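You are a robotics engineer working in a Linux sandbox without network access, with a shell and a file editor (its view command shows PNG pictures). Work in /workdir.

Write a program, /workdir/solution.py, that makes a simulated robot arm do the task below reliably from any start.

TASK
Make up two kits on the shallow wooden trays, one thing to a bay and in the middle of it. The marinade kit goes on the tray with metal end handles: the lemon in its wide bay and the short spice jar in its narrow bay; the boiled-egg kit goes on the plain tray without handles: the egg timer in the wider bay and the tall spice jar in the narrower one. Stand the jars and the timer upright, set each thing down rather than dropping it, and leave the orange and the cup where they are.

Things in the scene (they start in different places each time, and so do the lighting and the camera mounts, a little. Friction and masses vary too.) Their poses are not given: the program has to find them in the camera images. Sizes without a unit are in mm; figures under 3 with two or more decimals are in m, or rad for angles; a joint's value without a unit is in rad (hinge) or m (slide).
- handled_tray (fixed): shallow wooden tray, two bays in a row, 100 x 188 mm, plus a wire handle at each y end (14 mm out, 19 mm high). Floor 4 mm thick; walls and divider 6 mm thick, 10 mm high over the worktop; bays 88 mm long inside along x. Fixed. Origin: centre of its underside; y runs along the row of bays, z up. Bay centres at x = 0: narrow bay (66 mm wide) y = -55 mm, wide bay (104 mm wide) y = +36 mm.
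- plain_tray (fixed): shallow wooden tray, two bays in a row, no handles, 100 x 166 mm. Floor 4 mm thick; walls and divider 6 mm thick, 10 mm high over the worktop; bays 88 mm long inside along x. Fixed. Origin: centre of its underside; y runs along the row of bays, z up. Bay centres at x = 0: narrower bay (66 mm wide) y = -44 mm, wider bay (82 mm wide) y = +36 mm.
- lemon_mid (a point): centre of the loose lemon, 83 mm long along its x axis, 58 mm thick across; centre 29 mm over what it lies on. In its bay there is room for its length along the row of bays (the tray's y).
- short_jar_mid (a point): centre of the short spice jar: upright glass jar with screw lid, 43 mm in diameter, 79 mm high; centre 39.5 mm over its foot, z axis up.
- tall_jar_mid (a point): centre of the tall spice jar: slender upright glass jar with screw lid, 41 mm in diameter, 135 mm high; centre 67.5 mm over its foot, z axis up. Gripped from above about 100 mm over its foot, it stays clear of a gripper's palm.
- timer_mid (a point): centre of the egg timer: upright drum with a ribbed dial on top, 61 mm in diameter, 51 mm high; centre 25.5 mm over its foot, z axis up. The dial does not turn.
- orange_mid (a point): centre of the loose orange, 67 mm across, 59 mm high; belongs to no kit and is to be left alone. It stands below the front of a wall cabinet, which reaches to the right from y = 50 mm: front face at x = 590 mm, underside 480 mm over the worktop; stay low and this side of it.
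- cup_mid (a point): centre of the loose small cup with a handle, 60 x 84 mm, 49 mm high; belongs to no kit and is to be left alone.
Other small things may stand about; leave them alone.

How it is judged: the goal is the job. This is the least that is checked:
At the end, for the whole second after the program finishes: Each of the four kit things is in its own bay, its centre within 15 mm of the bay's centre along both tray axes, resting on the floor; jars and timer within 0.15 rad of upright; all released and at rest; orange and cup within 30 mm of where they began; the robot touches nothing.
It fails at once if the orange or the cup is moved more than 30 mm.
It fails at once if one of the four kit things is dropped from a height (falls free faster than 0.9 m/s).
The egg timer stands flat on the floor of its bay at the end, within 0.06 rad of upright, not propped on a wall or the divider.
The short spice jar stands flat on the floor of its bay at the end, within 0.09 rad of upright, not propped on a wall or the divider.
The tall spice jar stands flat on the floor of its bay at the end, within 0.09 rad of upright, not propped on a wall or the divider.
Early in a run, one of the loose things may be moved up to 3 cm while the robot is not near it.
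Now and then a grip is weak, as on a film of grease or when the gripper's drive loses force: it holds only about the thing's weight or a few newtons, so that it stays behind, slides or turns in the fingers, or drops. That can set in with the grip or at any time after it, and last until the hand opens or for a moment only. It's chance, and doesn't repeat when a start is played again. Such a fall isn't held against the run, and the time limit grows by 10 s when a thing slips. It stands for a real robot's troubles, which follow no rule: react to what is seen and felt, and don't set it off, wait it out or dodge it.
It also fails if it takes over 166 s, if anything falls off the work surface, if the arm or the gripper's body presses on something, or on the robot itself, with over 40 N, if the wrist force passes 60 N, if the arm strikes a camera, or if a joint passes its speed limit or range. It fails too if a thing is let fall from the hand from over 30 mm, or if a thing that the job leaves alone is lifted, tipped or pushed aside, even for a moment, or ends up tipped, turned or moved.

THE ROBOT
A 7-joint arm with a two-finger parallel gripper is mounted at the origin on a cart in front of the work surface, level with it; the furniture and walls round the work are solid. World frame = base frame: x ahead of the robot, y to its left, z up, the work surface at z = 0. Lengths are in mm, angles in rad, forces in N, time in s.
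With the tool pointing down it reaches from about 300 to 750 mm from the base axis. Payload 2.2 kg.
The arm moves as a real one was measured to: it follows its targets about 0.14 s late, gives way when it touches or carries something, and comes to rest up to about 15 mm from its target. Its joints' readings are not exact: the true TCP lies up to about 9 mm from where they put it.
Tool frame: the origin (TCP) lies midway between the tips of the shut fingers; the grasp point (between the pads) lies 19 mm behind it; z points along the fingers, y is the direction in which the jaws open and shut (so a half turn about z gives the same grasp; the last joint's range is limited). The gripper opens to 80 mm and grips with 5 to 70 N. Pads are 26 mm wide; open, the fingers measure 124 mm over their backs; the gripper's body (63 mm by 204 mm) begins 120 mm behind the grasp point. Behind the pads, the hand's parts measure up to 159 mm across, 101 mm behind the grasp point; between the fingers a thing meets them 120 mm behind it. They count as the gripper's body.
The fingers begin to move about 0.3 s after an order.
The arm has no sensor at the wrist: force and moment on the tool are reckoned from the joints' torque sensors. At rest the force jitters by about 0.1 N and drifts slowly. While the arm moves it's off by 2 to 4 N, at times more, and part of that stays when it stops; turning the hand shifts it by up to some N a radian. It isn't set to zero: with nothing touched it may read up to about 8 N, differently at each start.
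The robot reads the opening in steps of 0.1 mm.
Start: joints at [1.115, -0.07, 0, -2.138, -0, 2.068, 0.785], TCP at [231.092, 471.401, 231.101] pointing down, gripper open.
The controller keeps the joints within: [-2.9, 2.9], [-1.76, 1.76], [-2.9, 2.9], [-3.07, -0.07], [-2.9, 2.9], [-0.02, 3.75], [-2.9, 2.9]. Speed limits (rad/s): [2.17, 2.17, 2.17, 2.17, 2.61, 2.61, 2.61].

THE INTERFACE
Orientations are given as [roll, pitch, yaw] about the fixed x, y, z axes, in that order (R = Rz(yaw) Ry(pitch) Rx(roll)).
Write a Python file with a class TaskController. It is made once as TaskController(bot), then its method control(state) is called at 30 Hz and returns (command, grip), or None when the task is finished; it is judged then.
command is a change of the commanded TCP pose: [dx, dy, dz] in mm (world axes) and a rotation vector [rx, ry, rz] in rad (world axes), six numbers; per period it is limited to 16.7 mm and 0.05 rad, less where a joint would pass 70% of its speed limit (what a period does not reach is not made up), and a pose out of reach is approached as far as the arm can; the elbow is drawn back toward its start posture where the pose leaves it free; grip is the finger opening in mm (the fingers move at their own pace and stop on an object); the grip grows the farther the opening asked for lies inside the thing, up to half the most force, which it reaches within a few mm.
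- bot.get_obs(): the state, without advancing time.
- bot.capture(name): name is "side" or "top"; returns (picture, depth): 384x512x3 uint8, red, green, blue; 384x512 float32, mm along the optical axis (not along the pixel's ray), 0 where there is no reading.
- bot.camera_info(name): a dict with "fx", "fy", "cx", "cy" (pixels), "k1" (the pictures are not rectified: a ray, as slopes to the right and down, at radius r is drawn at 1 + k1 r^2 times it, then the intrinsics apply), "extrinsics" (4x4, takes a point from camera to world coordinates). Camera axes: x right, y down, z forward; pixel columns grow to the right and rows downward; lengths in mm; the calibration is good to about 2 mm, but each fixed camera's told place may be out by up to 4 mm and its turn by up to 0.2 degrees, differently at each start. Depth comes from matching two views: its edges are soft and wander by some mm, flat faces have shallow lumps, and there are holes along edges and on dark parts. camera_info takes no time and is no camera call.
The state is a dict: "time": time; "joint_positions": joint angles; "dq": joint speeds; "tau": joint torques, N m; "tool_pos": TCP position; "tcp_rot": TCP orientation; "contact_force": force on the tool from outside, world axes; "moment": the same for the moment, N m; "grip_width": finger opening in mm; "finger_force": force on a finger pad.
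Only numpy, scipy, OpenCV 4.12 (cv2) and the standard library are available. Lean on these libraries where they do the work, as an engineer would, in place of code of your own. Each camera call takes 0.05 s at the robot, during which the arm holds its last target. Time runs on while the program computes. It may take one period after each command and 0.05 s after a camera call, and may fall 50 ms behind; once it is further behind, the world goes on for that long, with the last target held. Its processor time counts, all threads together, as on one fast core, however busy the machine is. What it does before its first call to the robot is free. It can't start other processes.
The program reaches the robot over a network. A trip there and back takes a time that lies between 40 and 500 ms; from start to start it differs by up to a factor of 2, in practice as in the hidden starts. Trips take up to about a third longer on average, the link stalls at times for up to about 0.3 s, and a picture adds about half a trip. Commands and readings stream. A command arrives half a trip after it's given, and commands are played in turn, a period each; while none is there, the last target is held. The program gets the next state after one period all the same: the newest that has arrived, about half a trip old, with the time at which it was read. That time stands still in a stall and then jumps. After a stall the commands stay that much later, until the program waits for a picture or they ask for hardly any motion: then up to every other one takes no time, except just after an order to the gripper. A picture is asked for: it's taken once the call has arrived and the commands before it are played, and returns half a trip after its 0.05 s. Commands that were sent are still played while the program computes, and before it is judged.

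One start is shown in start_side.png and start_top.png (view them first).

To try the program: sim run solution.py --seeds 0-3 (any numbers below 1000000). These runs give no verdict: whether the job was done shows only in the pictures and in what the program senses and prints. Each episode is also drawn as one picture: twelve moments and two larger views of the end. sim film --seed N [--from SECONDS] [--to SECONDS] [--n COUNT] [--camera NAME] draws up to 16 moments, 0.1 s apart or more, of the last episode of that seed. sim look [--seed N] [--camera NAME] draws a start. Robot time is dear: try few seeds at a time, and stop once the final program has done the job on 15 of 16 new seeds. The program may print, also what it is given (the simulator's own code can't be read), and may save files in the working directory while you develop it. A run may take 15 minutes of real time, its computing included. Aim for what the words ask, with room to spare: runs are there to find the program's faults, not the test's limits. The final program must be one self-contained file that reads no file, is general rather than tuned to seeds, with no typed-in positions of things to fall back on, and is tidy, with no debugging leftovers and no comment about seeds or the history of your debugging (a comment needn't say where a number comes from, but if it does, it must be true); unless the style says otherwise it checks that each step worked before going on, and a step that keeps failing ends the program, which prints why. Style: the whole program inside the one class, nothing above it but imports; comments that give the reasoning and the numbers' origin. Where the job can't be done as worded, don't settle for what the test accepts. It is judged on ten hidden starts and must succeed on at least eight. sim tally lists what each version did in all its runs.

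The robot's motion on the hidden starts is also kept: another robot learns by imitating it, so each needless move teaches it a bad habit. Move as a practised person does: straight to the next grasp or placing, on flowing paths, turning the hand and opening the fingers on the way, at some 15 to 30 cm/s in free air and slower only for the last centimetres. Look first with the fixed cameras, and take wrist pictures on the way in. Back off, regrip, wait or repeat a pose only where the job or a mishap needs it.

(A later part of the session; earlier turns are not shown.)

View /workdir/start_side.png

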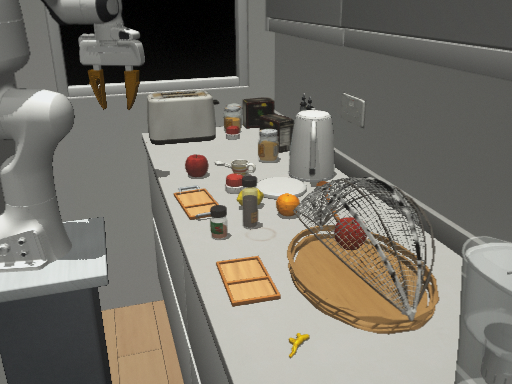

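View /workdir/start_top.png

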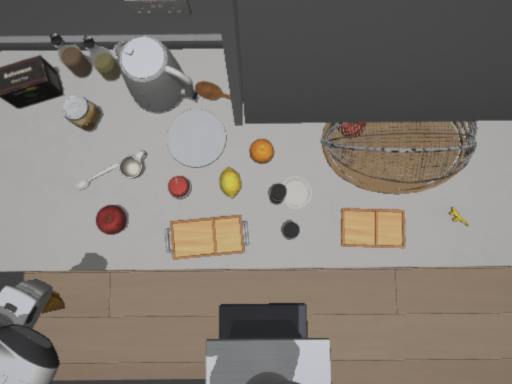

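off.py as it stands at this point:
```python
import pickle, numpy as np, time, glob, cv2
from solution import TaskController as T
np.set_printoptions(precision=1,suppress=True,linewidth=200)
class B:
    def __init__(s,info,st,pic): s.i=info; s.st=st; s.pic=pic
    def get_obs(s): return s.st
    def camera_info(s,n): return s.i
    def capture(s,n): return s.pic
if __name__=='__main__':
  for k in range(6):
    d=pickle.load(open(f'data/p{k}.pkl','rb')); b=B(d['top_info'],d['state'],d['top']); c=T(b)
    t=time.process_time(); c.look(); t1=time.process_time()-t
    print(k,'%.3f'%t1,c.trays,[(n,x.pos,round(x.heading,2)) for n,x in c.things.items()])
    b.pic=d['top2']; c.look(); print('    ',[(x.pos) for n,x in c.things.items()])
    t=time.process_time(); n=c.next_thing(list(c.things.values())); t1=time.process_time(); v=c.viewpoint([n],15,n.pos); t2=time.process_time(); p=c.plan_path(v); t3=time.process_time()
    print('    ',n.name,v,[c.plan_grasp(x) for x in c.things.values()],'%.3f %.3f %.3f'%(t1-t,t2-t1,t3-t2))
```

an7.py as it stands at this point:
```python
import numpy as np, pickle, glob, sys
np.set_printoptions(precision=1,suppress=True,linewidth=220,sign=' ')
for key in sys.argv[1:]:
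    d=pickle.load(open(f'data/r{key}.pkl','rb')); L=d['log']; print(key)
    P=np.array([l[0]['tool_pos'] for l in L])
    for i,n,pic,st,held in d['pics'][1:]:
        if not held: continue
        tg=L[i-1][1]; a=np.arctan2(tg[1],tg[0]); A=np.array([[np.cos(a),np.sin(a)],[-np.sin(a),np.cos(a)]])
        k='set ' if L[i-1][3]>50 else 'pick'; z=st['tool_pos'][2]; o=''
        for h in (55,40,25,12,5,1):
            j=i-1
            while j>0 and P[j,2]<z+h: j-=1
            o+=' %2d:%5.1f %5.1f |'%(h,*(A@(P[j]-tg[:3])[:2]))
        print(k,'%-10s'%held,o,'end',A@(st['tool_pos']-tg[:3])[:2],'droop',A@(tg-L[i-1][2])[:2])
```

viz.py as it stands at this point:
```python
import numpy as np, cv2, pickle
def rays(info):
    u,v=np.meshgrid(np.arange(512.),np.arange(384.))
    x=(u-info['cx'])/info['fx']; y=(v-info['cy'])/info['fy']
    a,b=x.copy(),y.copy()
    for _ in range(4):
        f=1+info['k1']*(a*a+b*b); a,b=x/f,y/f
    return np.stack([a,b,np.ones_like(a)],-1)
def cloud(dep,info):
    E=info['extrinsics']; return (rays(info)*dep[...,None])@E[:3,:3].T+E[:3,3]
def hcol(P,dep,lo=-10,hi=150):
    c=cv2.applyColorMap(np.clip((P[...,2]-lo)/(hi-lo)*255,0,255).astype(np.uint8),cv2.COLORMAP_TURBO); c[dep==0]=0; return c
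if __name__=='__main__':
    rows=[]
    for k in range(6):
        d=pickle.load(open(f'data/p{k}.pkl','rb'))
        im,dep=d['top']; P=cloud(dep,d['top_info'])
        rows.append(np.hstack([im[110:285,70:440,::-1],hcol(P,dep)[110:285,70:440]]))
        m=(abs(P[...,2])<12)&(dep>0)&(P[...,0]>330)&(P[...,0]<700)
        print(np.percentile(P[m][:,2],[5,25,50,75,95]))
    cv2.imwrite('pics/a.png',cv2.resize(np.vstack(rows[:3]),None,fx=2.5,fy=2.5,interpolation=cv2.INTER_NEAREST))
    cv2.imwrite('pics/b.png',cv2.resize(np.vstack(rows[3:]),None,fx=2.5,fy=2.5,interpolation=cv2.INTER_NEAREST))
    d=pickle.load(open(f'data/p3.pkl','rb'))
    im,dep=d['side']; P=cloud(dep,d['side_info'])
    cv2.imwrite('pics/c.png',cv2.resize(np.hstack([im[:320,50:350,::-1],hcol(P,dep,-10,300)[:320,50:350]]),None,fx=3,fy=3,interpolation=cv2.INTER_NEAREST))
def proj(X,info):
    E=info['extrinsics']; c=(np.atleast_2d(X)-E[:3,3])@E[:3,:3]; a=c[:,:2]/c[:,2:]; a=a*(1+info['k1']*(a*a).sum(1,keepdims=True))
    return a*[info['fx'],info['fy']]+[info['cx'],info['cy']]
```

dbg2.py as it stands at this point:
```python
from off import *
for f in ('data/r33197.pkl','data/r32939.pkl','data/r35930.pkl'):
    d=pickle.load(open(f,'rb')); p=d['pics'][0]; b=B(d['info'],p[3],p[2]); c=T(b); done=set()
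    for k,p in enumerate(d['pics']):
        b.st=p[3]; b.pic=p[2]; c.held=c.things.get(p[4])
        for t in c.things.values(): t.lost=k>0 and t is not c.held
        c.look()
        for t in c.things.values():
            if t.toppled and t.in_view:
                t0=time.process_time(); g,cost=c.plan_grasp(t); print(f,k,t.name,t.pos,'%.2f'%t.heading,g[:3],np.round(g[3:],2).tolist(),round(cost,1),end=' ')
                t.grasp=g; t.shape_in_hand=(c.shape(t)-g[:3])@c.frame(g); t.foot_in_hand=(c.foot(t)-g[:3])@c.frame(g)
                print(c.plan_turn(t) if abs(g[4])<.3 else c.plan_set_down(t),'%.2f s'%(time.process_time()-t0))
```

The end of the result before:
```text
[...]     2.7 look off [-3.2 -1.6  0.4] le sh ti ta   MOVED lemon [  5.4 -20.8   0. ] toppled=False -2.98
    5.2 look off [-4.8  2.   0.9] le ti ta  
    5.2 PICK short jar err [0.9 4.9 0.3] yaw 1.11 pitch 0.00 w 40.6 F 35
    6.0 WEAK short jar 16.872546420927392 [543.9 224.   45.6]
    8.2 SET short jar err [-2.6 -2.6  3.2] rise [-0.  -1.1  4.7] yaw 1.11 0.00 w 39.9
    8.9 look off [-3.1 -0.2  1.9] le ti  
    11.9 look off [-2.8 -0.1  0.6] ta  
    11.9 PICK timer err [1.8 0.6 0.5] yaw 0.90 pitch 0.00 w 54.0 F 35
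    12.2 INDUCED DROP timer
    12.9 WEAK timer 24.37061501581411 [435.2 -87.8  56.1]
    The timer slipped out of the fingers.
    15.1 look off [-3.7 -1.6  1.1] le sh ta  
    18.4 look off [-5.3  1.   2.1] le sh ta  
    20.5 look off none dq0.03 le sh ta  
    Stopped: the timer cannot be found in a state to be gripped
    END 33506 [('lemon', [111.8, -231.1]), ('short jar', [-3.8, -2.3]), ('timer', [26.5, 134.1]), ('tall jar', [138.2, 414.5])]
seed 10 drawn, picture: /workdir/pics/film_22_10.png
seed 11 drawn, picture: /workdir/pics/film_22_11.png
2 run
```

```bash
cd /workdir; cat > dbg2.py <<'E'
from off import *
from viz import *
d=pickle.load(open('data/r33506.pkl','rb')); p=d['pics'][0]; b=B(d['info'],p[3],p[2])
class C(T):
    def measure_toppled(s,view,t,patch):
        r=super().measure_toppled(view,t,patch); print('top',t.name,len(patch[0]),np.median(view.cloud[patch],0),view.hidden[patch].sum(),view.colour['timer'][patch].mean(),np.percentile(view.height[patch],90),r); return r
    def find_things(s,v): s.v=v; super().find_things(v)
c=C(b); c.look(); c.things['timer'].lost=True; R=[]
for p in d['pics'][-3:-1]:
    b.st=p[3]; b.pic=p[2]; c.look(); im,dep=p[2]; h=hcol(c.v.cloud,dep); im=im[...,::-1].copy(); h[c.v.hidden]//=2; R.append(np.hstack([im[160:285,200:440],h[160:285,200:440]]))
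cv2.imwrite('pics/b.png',cv2.resize(np.vstack(R),None,fx=4,fy=4,interpolation=0))
L=pickle.load(open('data/r33197.pkl','rb'))['log']
for l in L:
    if abs(l[0]['dq']/[2.17,2.17,2.17,2.17,2.61,2.61,2.61]).max()>.62: print('%.2f'%l[0]['time'],l[1],l[0]['joint_positions'],l[0]['dq'])
E
python3 dbg2.py; sim film --seed 11 --from 12.4 --to 14.2 --n 8
```

View /workdir/pics/b.png

View /workdir/pics/film_20_8.png

```text
42.10 [586.2 -94.4 104.    0.1  -0.3] [-0.7  0.   0.4 -2.4  0.7  2.6 -0.6] [ 0.4  0.   0.1 -0.1 -0.8  0.6  1.7]
42.12 [587.7 -92.1  98.7   0.1  -0.3] [-0.7  0.   0.4 -2.4  0.7  2.6 -0.5] [ 0.4  0.   0.1 -0.1 -0.9  0.6  1.7]
42.17 [589.  -90.   93.    0.1  -0.3] [-0.7  0.   0.4 -2.4  0.6  2.6 -0.5] [ 0.3  0.1  0.1 -0.1 -0.9  0.5  1.8]
42.20 [590.1 -88.2  86.8   0.   -0.3] [-0.7  0.   0.4 -2.4  0.6  2.6 -0.4] [ 0.3  0.1  0.1 -0.1 -1.   0.5  1.8]
42.23 [591.  -86.8  80.5   0.   -0.3] [-0.7  0.   0.4 -2.4  0.6  2.7 -0.4] [ 0.3  0.1  0.1 -0.1 -1.   0.5  1.8]
42.26 [591.7 -85.8  74.1   0.   -0.3] [-0.7  0.   0.4 -2.4  0.5  2.7 -0.3] [ 0.3  0.2  0.1 -0.  -1.   0.4  1.8]
42.28 [592.  -85.2  67.6   0.   -0.3] [-0.7  0.   0.4 -2.4  0.5  2.7 -0.3] [ 0.3  0.2  0.1 -0.  -1.1  0.4  1.8]
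42.33 [592.2 -84.9  61.3  -0.   -0.3] [-0.6  0.   0.4 -2.4  0.5  2.7 -0.2] [ 0.3  0.2  0.   0.  -1.1  0.4  1.8]
42.36 [592.3 -84.8  55.5  -0.   -0.3] [-0.6  0.   0.4 -2.4  0.4  2.7 -0.1] [ 0.3  0.2 -0.   0.  -1.1  0.3  1.8]
42.37 [592.3 -84.7  50.4  -0.   -0.3] [-0.6  0.   0.4 -2.4  0.4  2.7 -0.1] [ 0.3  0.3 -0.   0.  -1.1  0.3  1.8]
42.40 [592.3 -84.7  45.6  -0.   -0.3] [-0.6  0.1  0.4 -2.4  0.4  2.7 -0. ] [ 0.3  0.3 -0.   0.  -1.1  0.3  1.8]
42.47 [592.4 -84.7  41.4  -0.   -0.3] [-0.6  0.1  0.4 -2.4  0.3  2.7  0.1] [ 0.3  0.3 -0.1  0.  -1.1  0.3  1.8]
42.50 [592.4 -84.7  37.5  -0.   -0.3] [-0.6  0.1  0.4 -2.4  0.3  2.8  0.1] [ 0.3  0.3 -0.1  0.  -1.1  0.3  1.8]
42.52 [592.4 -84.7  34.   -0.   -0.3] [-0.6  0.1  0.4 -2.4  0.2  2.8  0.2] [ 0.4  0.3 -0.2  0.  -1.1  0.3  1.8]
42.56 [592.4 -84.7  30.9  -0.   -0.3] [-0.6  0.1  0.4 -2.4  0.2  2.8  0.2] [ 0.4  0.3 -0.3  0.  -1.   0.3  1.7]
42.58 [592.4 -84.6  28.   -0.   -0.3] [-0.6  0.1  0.4 -2.4  0.2  2.8  0.3] [ 0.5  0.4 -0.3  0.  -1.   0.3  1.7]
44.72 [555.5 -84.4  69.4   0.6  -0.3] [-0.5  0.3  0.3 -2.3  0.2  2.8  0.2] [-0.6 -0.3  0.5 -0.1  0.7 -0.4 -1.7]
44.76 [553.3 -84.4  69.1   0.7  -0.3] [-0.5  0.2  0.3 -2.4  0.2  2.8  0.1] [-0.6 -0.2  0.5 -0.1  0.6 -0.4 -1.7]
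44.78 [551.  -84.4  68.6   0.7  -0.3] [-0.5  0.2  0.3 -2.4  0.2  2.8  0.1] [-0.6 -0.2  0.4 -0.1  0.6 -0.4 -1.8]
44.82 [548.7 -84.4  68.1   0.8  -0.3] [-0.5  0.2  0.3 -2.4  0.2  2.8  0. ] [-0.5 -0.2  0.4 -0.1  0.6 -0.4 -1.8]
44.83 [546.5 -84.4  67.3   0.8  -0.3] [-0.5  0.2  0.4 -2.4  0.3  2.8 -0. ] [-0.5 -0.2  0.4 -0.1  0.6 -0.4 -1.8]
44.87 [544.2 -84.4  66.4   0.8  -0.3] [-0.6  0.2  0.4 -2.4  0.3  2.8 -0.1] [-0.5 -0.2  0.3 -0.   0.5 -0.4 -1.7]
44.91 [542.  -84.4  65.4   0.9  -0.3] [-0.6  0.2  0.4 -2.4  0.3  2.8 -0.1] [-0.4 -0.1  0.2 -0.   0.5 -0.4 -1.7]
44.96 [539.7 -84.4  64.1   0.9  -0.3] [-0.6  0.2  0.4 -2.4  0.3  2.7 -0.2] [-0.4 -0.1  0.2 -0.   0.4 -0.4 -1.6]
picture: /workdir/pics/part_2_11.png
```

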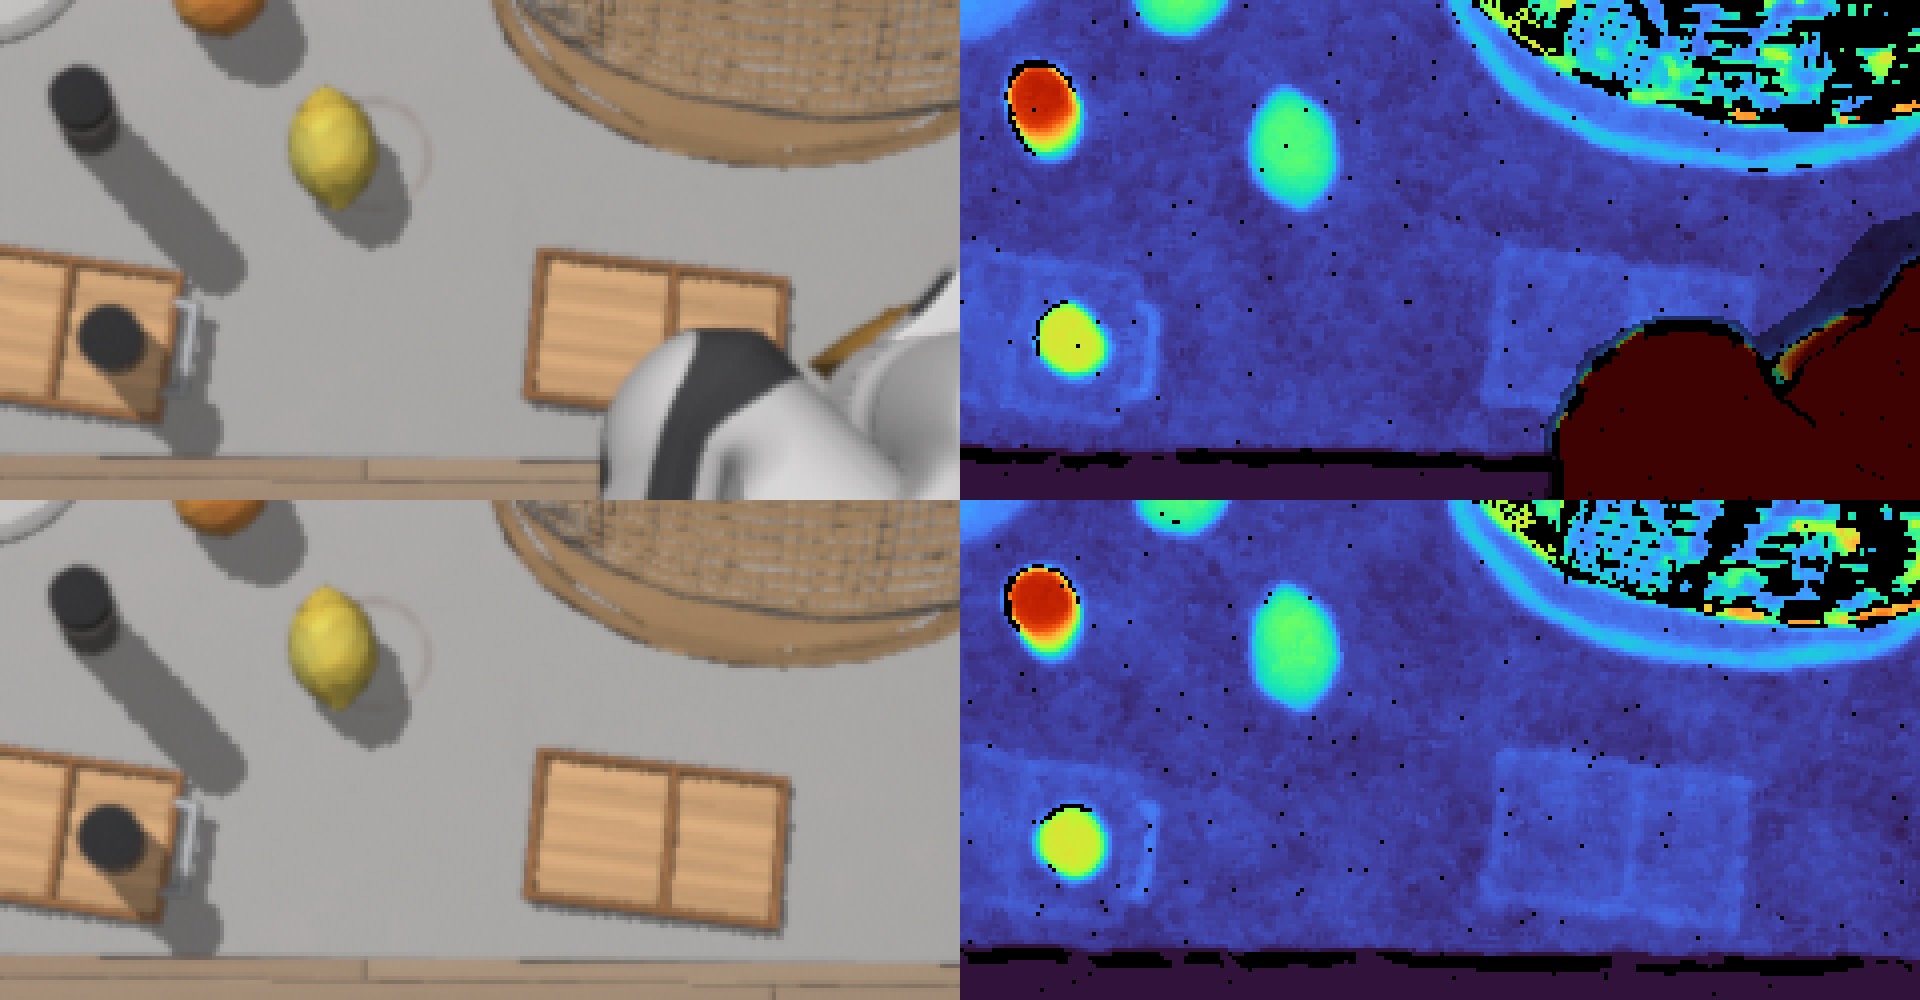

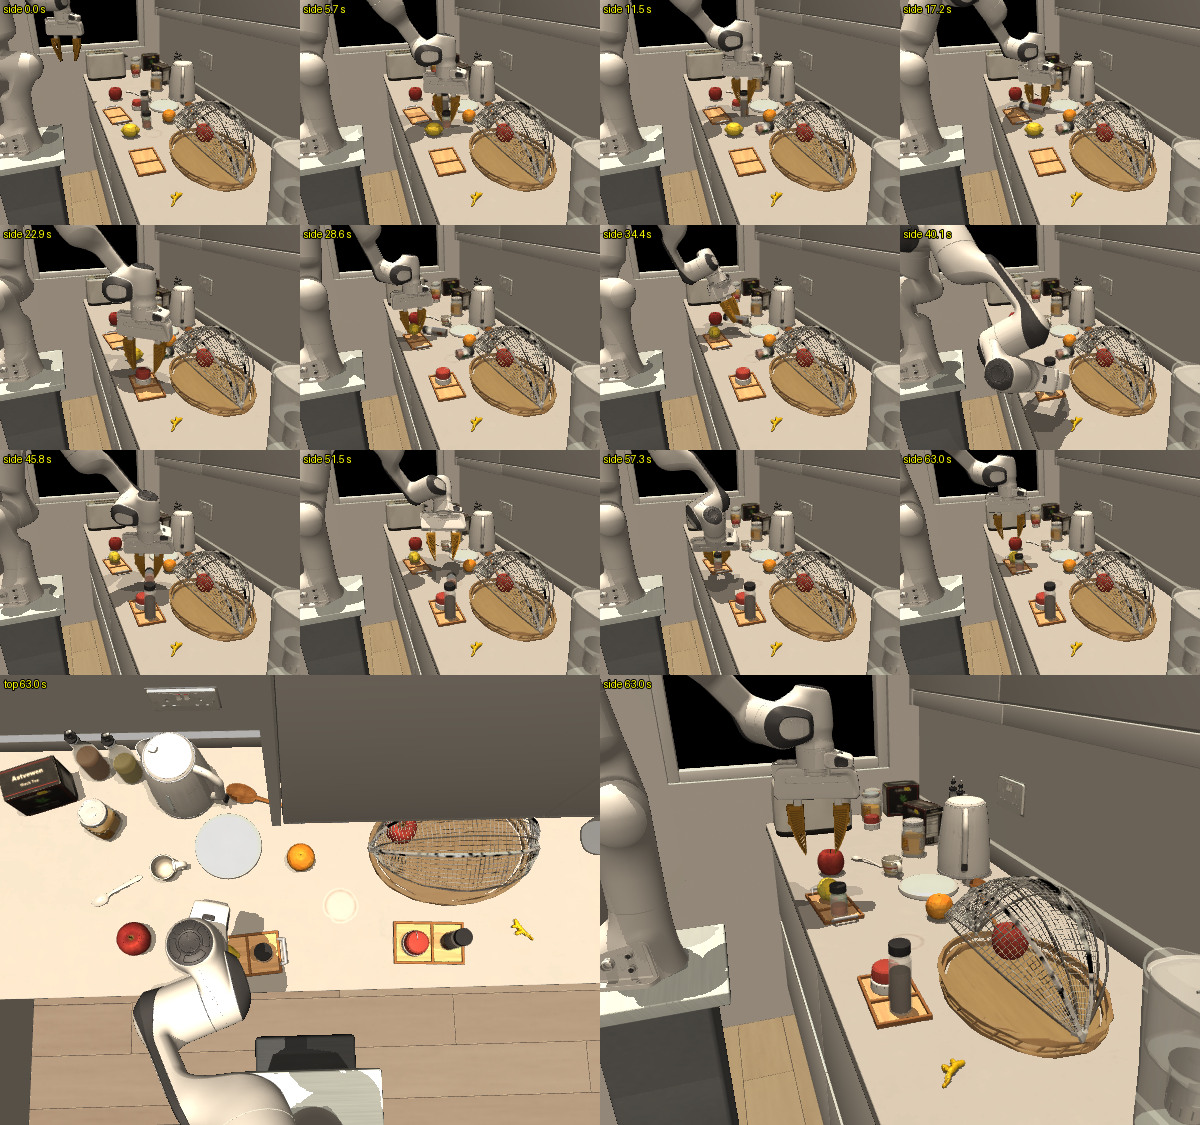

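View /workdir/pics/part_2_11.png

```bash
cd /workdir; python3 tr.py 33506 5.6 8.4 2 | cut -c1-32,55-80,110-; python3 tr.py 33197 16.9 18.4 2 | cut -c1-32,55-80,110-; python3 an7.py 33506 34551
```

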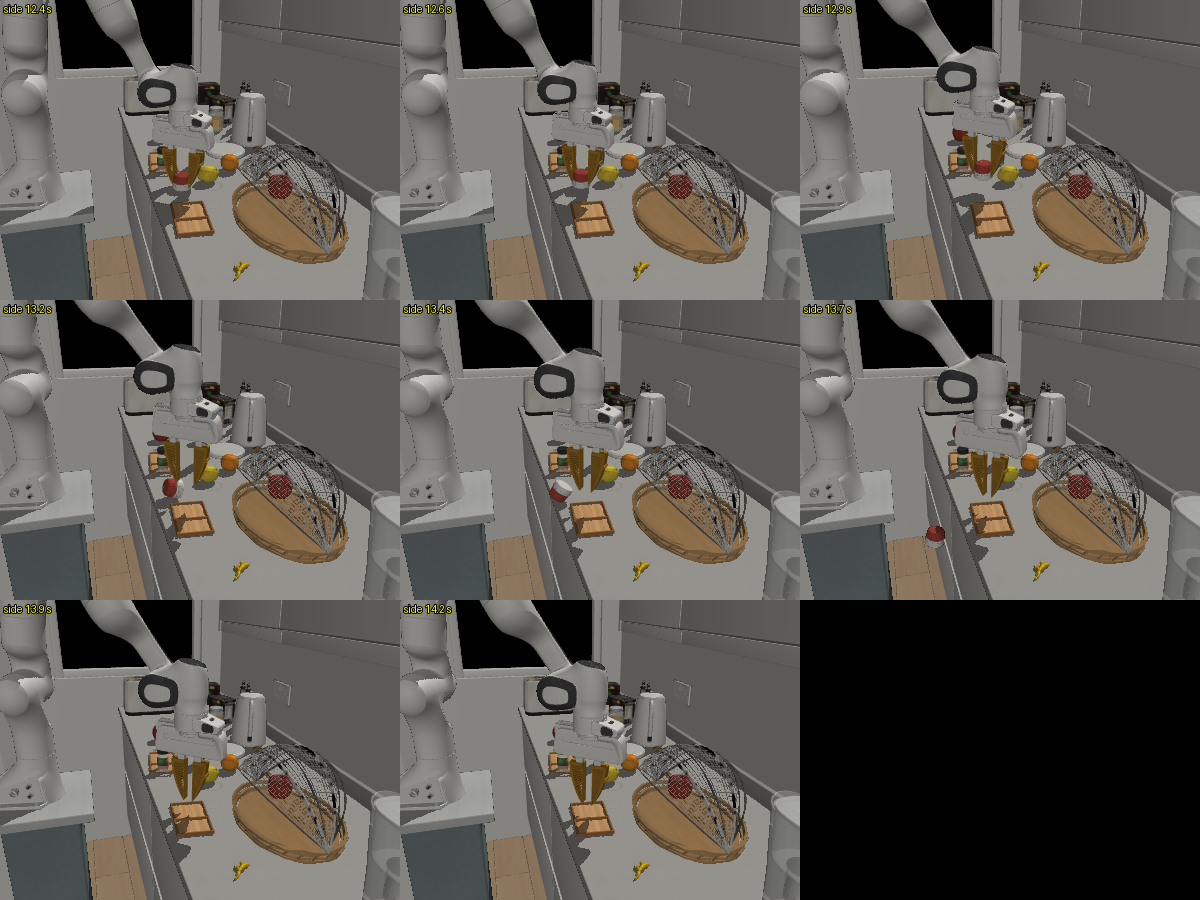

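```text
5.62 [541.1 218.5  83.3] droop [ 4.7   4.2 -51.8] tilt [-7.9] 17.2 40.6 35.0
5.69 [535.9 213.5  93.9] droop [ 9.9   9.2 -62.4] tilt [-7.9] 17.2 40.6 35.0
5.75 [526.7 204.6 103.6] droop [19.1  18.1 -71.9] tilt [-7.9] 17.2 40.6 35.0
5.81 [514.6 192.8 111.1] droop [4  30.1 -79. ] tilt [-7.1  17.2 40.6 35.0
5.86 [501.6 180.3 115.9] droop [   42.9 -82.2] tilt [-6.   17.2 40.6 35.0
5.96 [488.4 167.4 118.5] droop [   56.4 -76.1] tilt [-1.8  17.2 40.0 35.3
6.01 [475.  154.4 119.1] droop [6  69.7 -69.7] tilt [ 0.7  17.2 41.1 12.9
6.08 [461.6 141.5 117.9] droop [   82.2 -56.7] tilt [ 3.   17.2 40.1 36.2
6.14 [448.4 128.7 114.7] droop [5  92.8 -40.5] tilt [ 3.7  17.2 39.9 35.0
6.22 [435.8 116.5 109.1] droop [2  98.7 -21.2] tilt [ 3.2  17.2 39.9 35.0
6.27 [429.  109.9 104.6] droop [5  98.7  -8.9] tilt [ 2.8  17.2 39.9 35.0
6.36 [426.5 107.5 102.6] droop [ 86.   3.7] tilt [  3.1    17.2 39.9 35.0
6.42 [424.1 105.2 100.4] droop [ 78.4  9.9] tilt [  5.1    17.2 39.9 35.0
6.48 [421.9 103.   97.9] droop [2.3 68.2 14.5] tilt [  9.6.2] 17.2 39.9 35.0
6.56 [419.8 101.   95.3] droop [9.4 55.5 17.1] tilt [ 13.9.2] 17.2 39.9 35.0
6.61 [417.8  99.1  92.4] droop [1.4 47.3 18.7] tilt [ 15.5.1] 17.2 39.9 35.0
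6.67 [416.1  97.4  89.3] droop [0.2 35.8 18.3] tilt [ 16.8. ] 17.2 39.9 35.0
6.76 [414.7  96.   85.9] droop [7.1 23.3 15.9] tilt [ 18.6.7] 17.2 39.9 35.0
6.81 [413.6  95.   82.3] droop [1.4 18.8 16.4] tilt [ 19.9.3] 17.2 39.9 35.0
6.88 [412.8  94.2  78.6] droop [5.2 14.7 16.5] tilt [ 20.7.1] 17.2 39.9 35.0
6.96 [412.2  93.7  74.7] droop [1.7 13.1 17.5] tilt [ 20.6.2] 17.2 39.9 35.0
7.03 [411.9  93.4  70.8] droop [0.2 12.4 19. ] tilt [ 20. .1] 17.2 39.9 35.0
7.08 [411.8  93.3  66.9] droop [9.1 11.7 21. ] tilt [ 19.3.1] 17.2 39.9 35.0
7.15 [411.7  93.2  63.1] droop [ 10.6 22.8] tilt [ 18.3    17.2 39.9 35.0
7.22 [411.7  93.2  59.2] droop [  9.2 24.5] tilt [ 17.4    17.2 39.9 35.0
7.28 [411.7  93.2  55.3] droop [  7.7 26. ] tilt [ 16.3    17.2 39.9 35.0
7.33 [411.7  93.2  51.5] droop [  6.7 28.3] tilt [ 15.5    17.2 39.9 35.0
7.42 [411.7  93.2  47.8] droop [  5.  28.8] tilt [ 13.4    17.2 39.9 35.0
7.47 [411.7  93.2  44.7] droop [  4.2 30.1] tilt [ 12.2    17.2 39.9 35.0
7.53 [411.7  93.2  42.2] droop [  3.  29.9] tilt [ 10.8    17.2 39.9 35.0
7.62 [411.7  93.2  40. ] droop [1.1  1.5 28.1] tilt [  9.2.7] 17.2 39.9 35.0
7.67 [411.7  93.2  38. ] droop [1.8  0.4 27. ] tilt [  8.3.6] 17.2 39.9 35.0
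7.75 [411.7  93.2  36. ] droop [2.5 -0.9 24.8] tilt [  7.2. ] 17.2 39.9 35.0
7.82 [411.7  93.2  34.3] droop [2.9 -1.8 22.6] tilt [  6.2.2] 17.2 39.9 35.0
7.88 [411.7  93.2  33.3] droop [3.  -2.4 19.8] tilt [  5.3.3] 17.2 39.9 35.0
7.96 [411.7  93.2  32.7] droop [2.9 -2.7 16.4] tilt [  4.5.1] 17.2 39.9 35.0
8.02 [411.7  93.2  31.9] droop [2.7 -2.9 14.3] tilt [ 4.   17.2 39.9 35.0
8.07 [411.7  93.2  31.1] droop [2.7 -2.9 12.8] tilt [ 3.7  17.2 39.9 35.0
8.12 [411.7  93.2  30.3] droop [2.6 -2.9 11.2] tilt [ 3.3  17.2 39.9 35.0
8.22 [411.7  93.2  37.9] droop [2.3 -2.5  1. ] tilt [ 2.4  71.0 39.9 35.0
8.28 [411.7  93.2  37.9] droop [2.3 -2.4  1. ] tilt [ 2.3  71.0 39.9 35.0
8.32 [411.7  93.2  37.9] droop [2.3 -2.4  1. ] tilt [ 2.3  71.0 39.9 35.0
17.07 [543.3 215.5   9.5] droop  1.6 -1.2 -1.7] tilt [11.2] 24.400000000000002 55.7 34.7
17.13 [543.3 215.5  14.8] droop  1.8 -1.  -6.8] tilt [10.9] 24.400000000000002 54.8 22.6
17.19 [543.3 215.4  23.6] droop   2.3  -0.6 -15.3] tilt [13.5] 24.400000000000002 55.2 18.5
17.25 [543.2 215.4  34.3] droop   2.5  -0.3 -25.8] tilt [13.2] 24.400000000000002 55.2 18.2
17.32 [543.1 215.3  44.9] droop   2.7  -0.1 -36.4] tilt [12.9] 24.400000000000002 55.2 18.2
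17.40 [543.1 215.2  55.6] droop   3.1   0.3 -46.8] tilt [ 1.8] 24.400000000000002 55.1 18.2
17.43 [543.  215.   66.2] droop   3.5   0.8 -57.1] tilt [ 0.5] 24.400000000000002 54.2 35.4
17.53 [542.5 213.4  76.7] droop   4.7   2.8 -65.1] tilt [ 0.9] 24.400000000000002 53.9 34.8
17.59 [541.3 208.3  86.1] droop .    7.6 -70.5] tilt [ 6.6] 24.400000000000002 53.9 34.8
17.60 [539.  198.2  94. ] droop .3  17.5 -77.7] tilt [ 6.5] 24.400000000000002 53.9 34.8
17.60 [535.6 183.2  99.9] droop .7  32.6 -83.6] tilt [ 6.5] 24.400000000000002 53.9 34.8
17.80 [531.5 165.3 103. ] droop .7  48.4 -57.1] tilt [-0.4] 24.400000000000002 53.9 34.8
17.86 [527.3 147.1 103.6] droop .4  66.1 -48.6] tilt [-3.6] 24.400000000000002 53.9 34.8
17.93 [523.2 128.9 103.6] droop .8  83.9 -40.4] tilt [-6. ] 24.400000000000002 53.9 34.8
18.00 [519.  110.7 103.6] droop .6 100.4 -32.8] tilt [-6.7] 24.400000000000002 53.9 34.8
18.06 [514.8  92.5 103.6] droop  33.3 115.3 -27.2] tilt [-1.8] 24.400000000000002 53.9 34.8
18.13 [510.7  74.3 103.6] droop  36.  125.1 -20.5] tilt [-0.4] 24.400000000000002 53.9 34.8
18.18 [506.5  56.1 103.6] droop  38.7 136.2 -17.2] tilt [-0.5] 24.400000000000002 53.9 34.8
18.24 [502.4  37.9 103.5] droop  39.6 139.6 -12.9] tilt [-] 24.400000000000002 53.9 34.8
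18.32 [498.2  19.7 103.5] droop  37.5 134.4  -9.6] tilt [-0.1] 24.400000000000002 53.9 34.8
18.40 [494.    1.5 103.5] droop  34.9 129.4  -8.2] tilt [-] 24.400000000000002 53.9 34.8
33506
pick short jar   55: -2.3  -6.2 | 40: -0.6  -1.7 | 25:  0.9  -0.4 | 12:  1.1  -0.9 |  5:  1.1  -0.9 |  1:  1.1  -0.9 | end [ 2.9  0.9] droop [-3.9 -3.1]
set  short jar   55: 19.3  11.7 | 40:  5.9   5.6 | 25: -1.7   0.8 | 12: -3.5  -1.7 |  5: -3.2  -2.2 |  1: -3.2  -2.3 | end [-2.7 -1.8] droop [-0.3  2.1]
pick timer       55:  2.7  -0.7 | 40:  2.9  -1.6 | 25:  2.3  -0.5 | 12:  1.5   0.8 |  5:  1.2   1.0 |  1:  1.2   1.0 | end [ 1.2  0.9] droop [-3.4 -0.2]
34551
pick timer       55:  1.2  -1.0 | 40:  1.5  -1.0 | 25:  1.5  -1.0 | 12: -0.3   2.2 |  5: -1.3   1.2 |  1: -1.3   1.2 | end [ 0.1  1.7] droop [-4.4 -0.4]
pick timer       55: -1.1   2.3 | 40: -1.2   2.0 | 25: -1.4   1.8 | 12: -2.4   1.7 |  5: -2.7   1.7 |  1: -2.7   1.7 | end [-2.5  0.9] droop [-2.   1.9]
set  timer       55: -7.6  11.0 | 40: -2.1  -2.0 | 25:  0.1  -3.8 | 12:  0.2  -1.7 |  5:  0.3  -0.2 |  1:  0.7   0.4 | end [ 1.2  0.3] droop [-7.3  0. ]
pick short jar   55: -1.8   1.0 | 40: -1.0   0.5 | 25: -0.8  -0.6 | 12: -0.8  -1.2 |  5: -0.7  -0.9 |  1: -0.7  -0.9 | end [ 0.2 -1.4] droop [-3.9  0.5]
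set  short jar   55: 24.9 -18.2 | 40:  7.1  -2.2 | 25: -1.3  -1.6 | 12: -1.0  -3.1 |  5: -1.0  -2.9 |  1: -1.0  -2.3 | end [-0.8 -1.8] droop [-2.2 -2.3]
pick lemon       55: -2.1   1.6 | 40: -1.2   0.9 | 25: -1.8   0.9 | 12: -2.2   1.3 |  5: -1.6   1.5 |  1: -1.6   1.5 | end [-0.4  0. ] droop [-6.5 -0.1]
pick lemon       55:  0.5  -0.3 | 40:  0.9   0.0 | 25:  0.5   0.3 | 12: -0.0   0.4 |  5: -0.1   0.4 |  1: -0.1   0.4 | end [-0.3  0.8] droop [-6.4 -0.2]
set  lemon       55: 26.0 -23.5 | 40:  7.3  -1.9 | 25: -0.1   1.5 | 12: -0.7   2.0 |  5: -0.9   2.0 |  1: -1.0   1.6 | end [-0.8  1.3] droop [-1.5  1.9]
pick tall jar    55:  0.1  -0.6 | 40:  1.2  -0.6 | 25:  2.2  -0.5 | 12:  2.1  -0.5 |  5:  2.1  -0.5 |  1:  2.1  -0.5 | end [ 1.4 -0.4] droop [-1.1 -0.5]
set  tall jar    55: -4.3  -1.4 | 40: -1.8  -3.3 | 25: -0.1  -1.1 | 12:  0.4   0.6 |  5:  0.2   0.6 |  1:  0.4   0.6 | end [ 0.7  0.2] droop [-1.7 -0.4]
```

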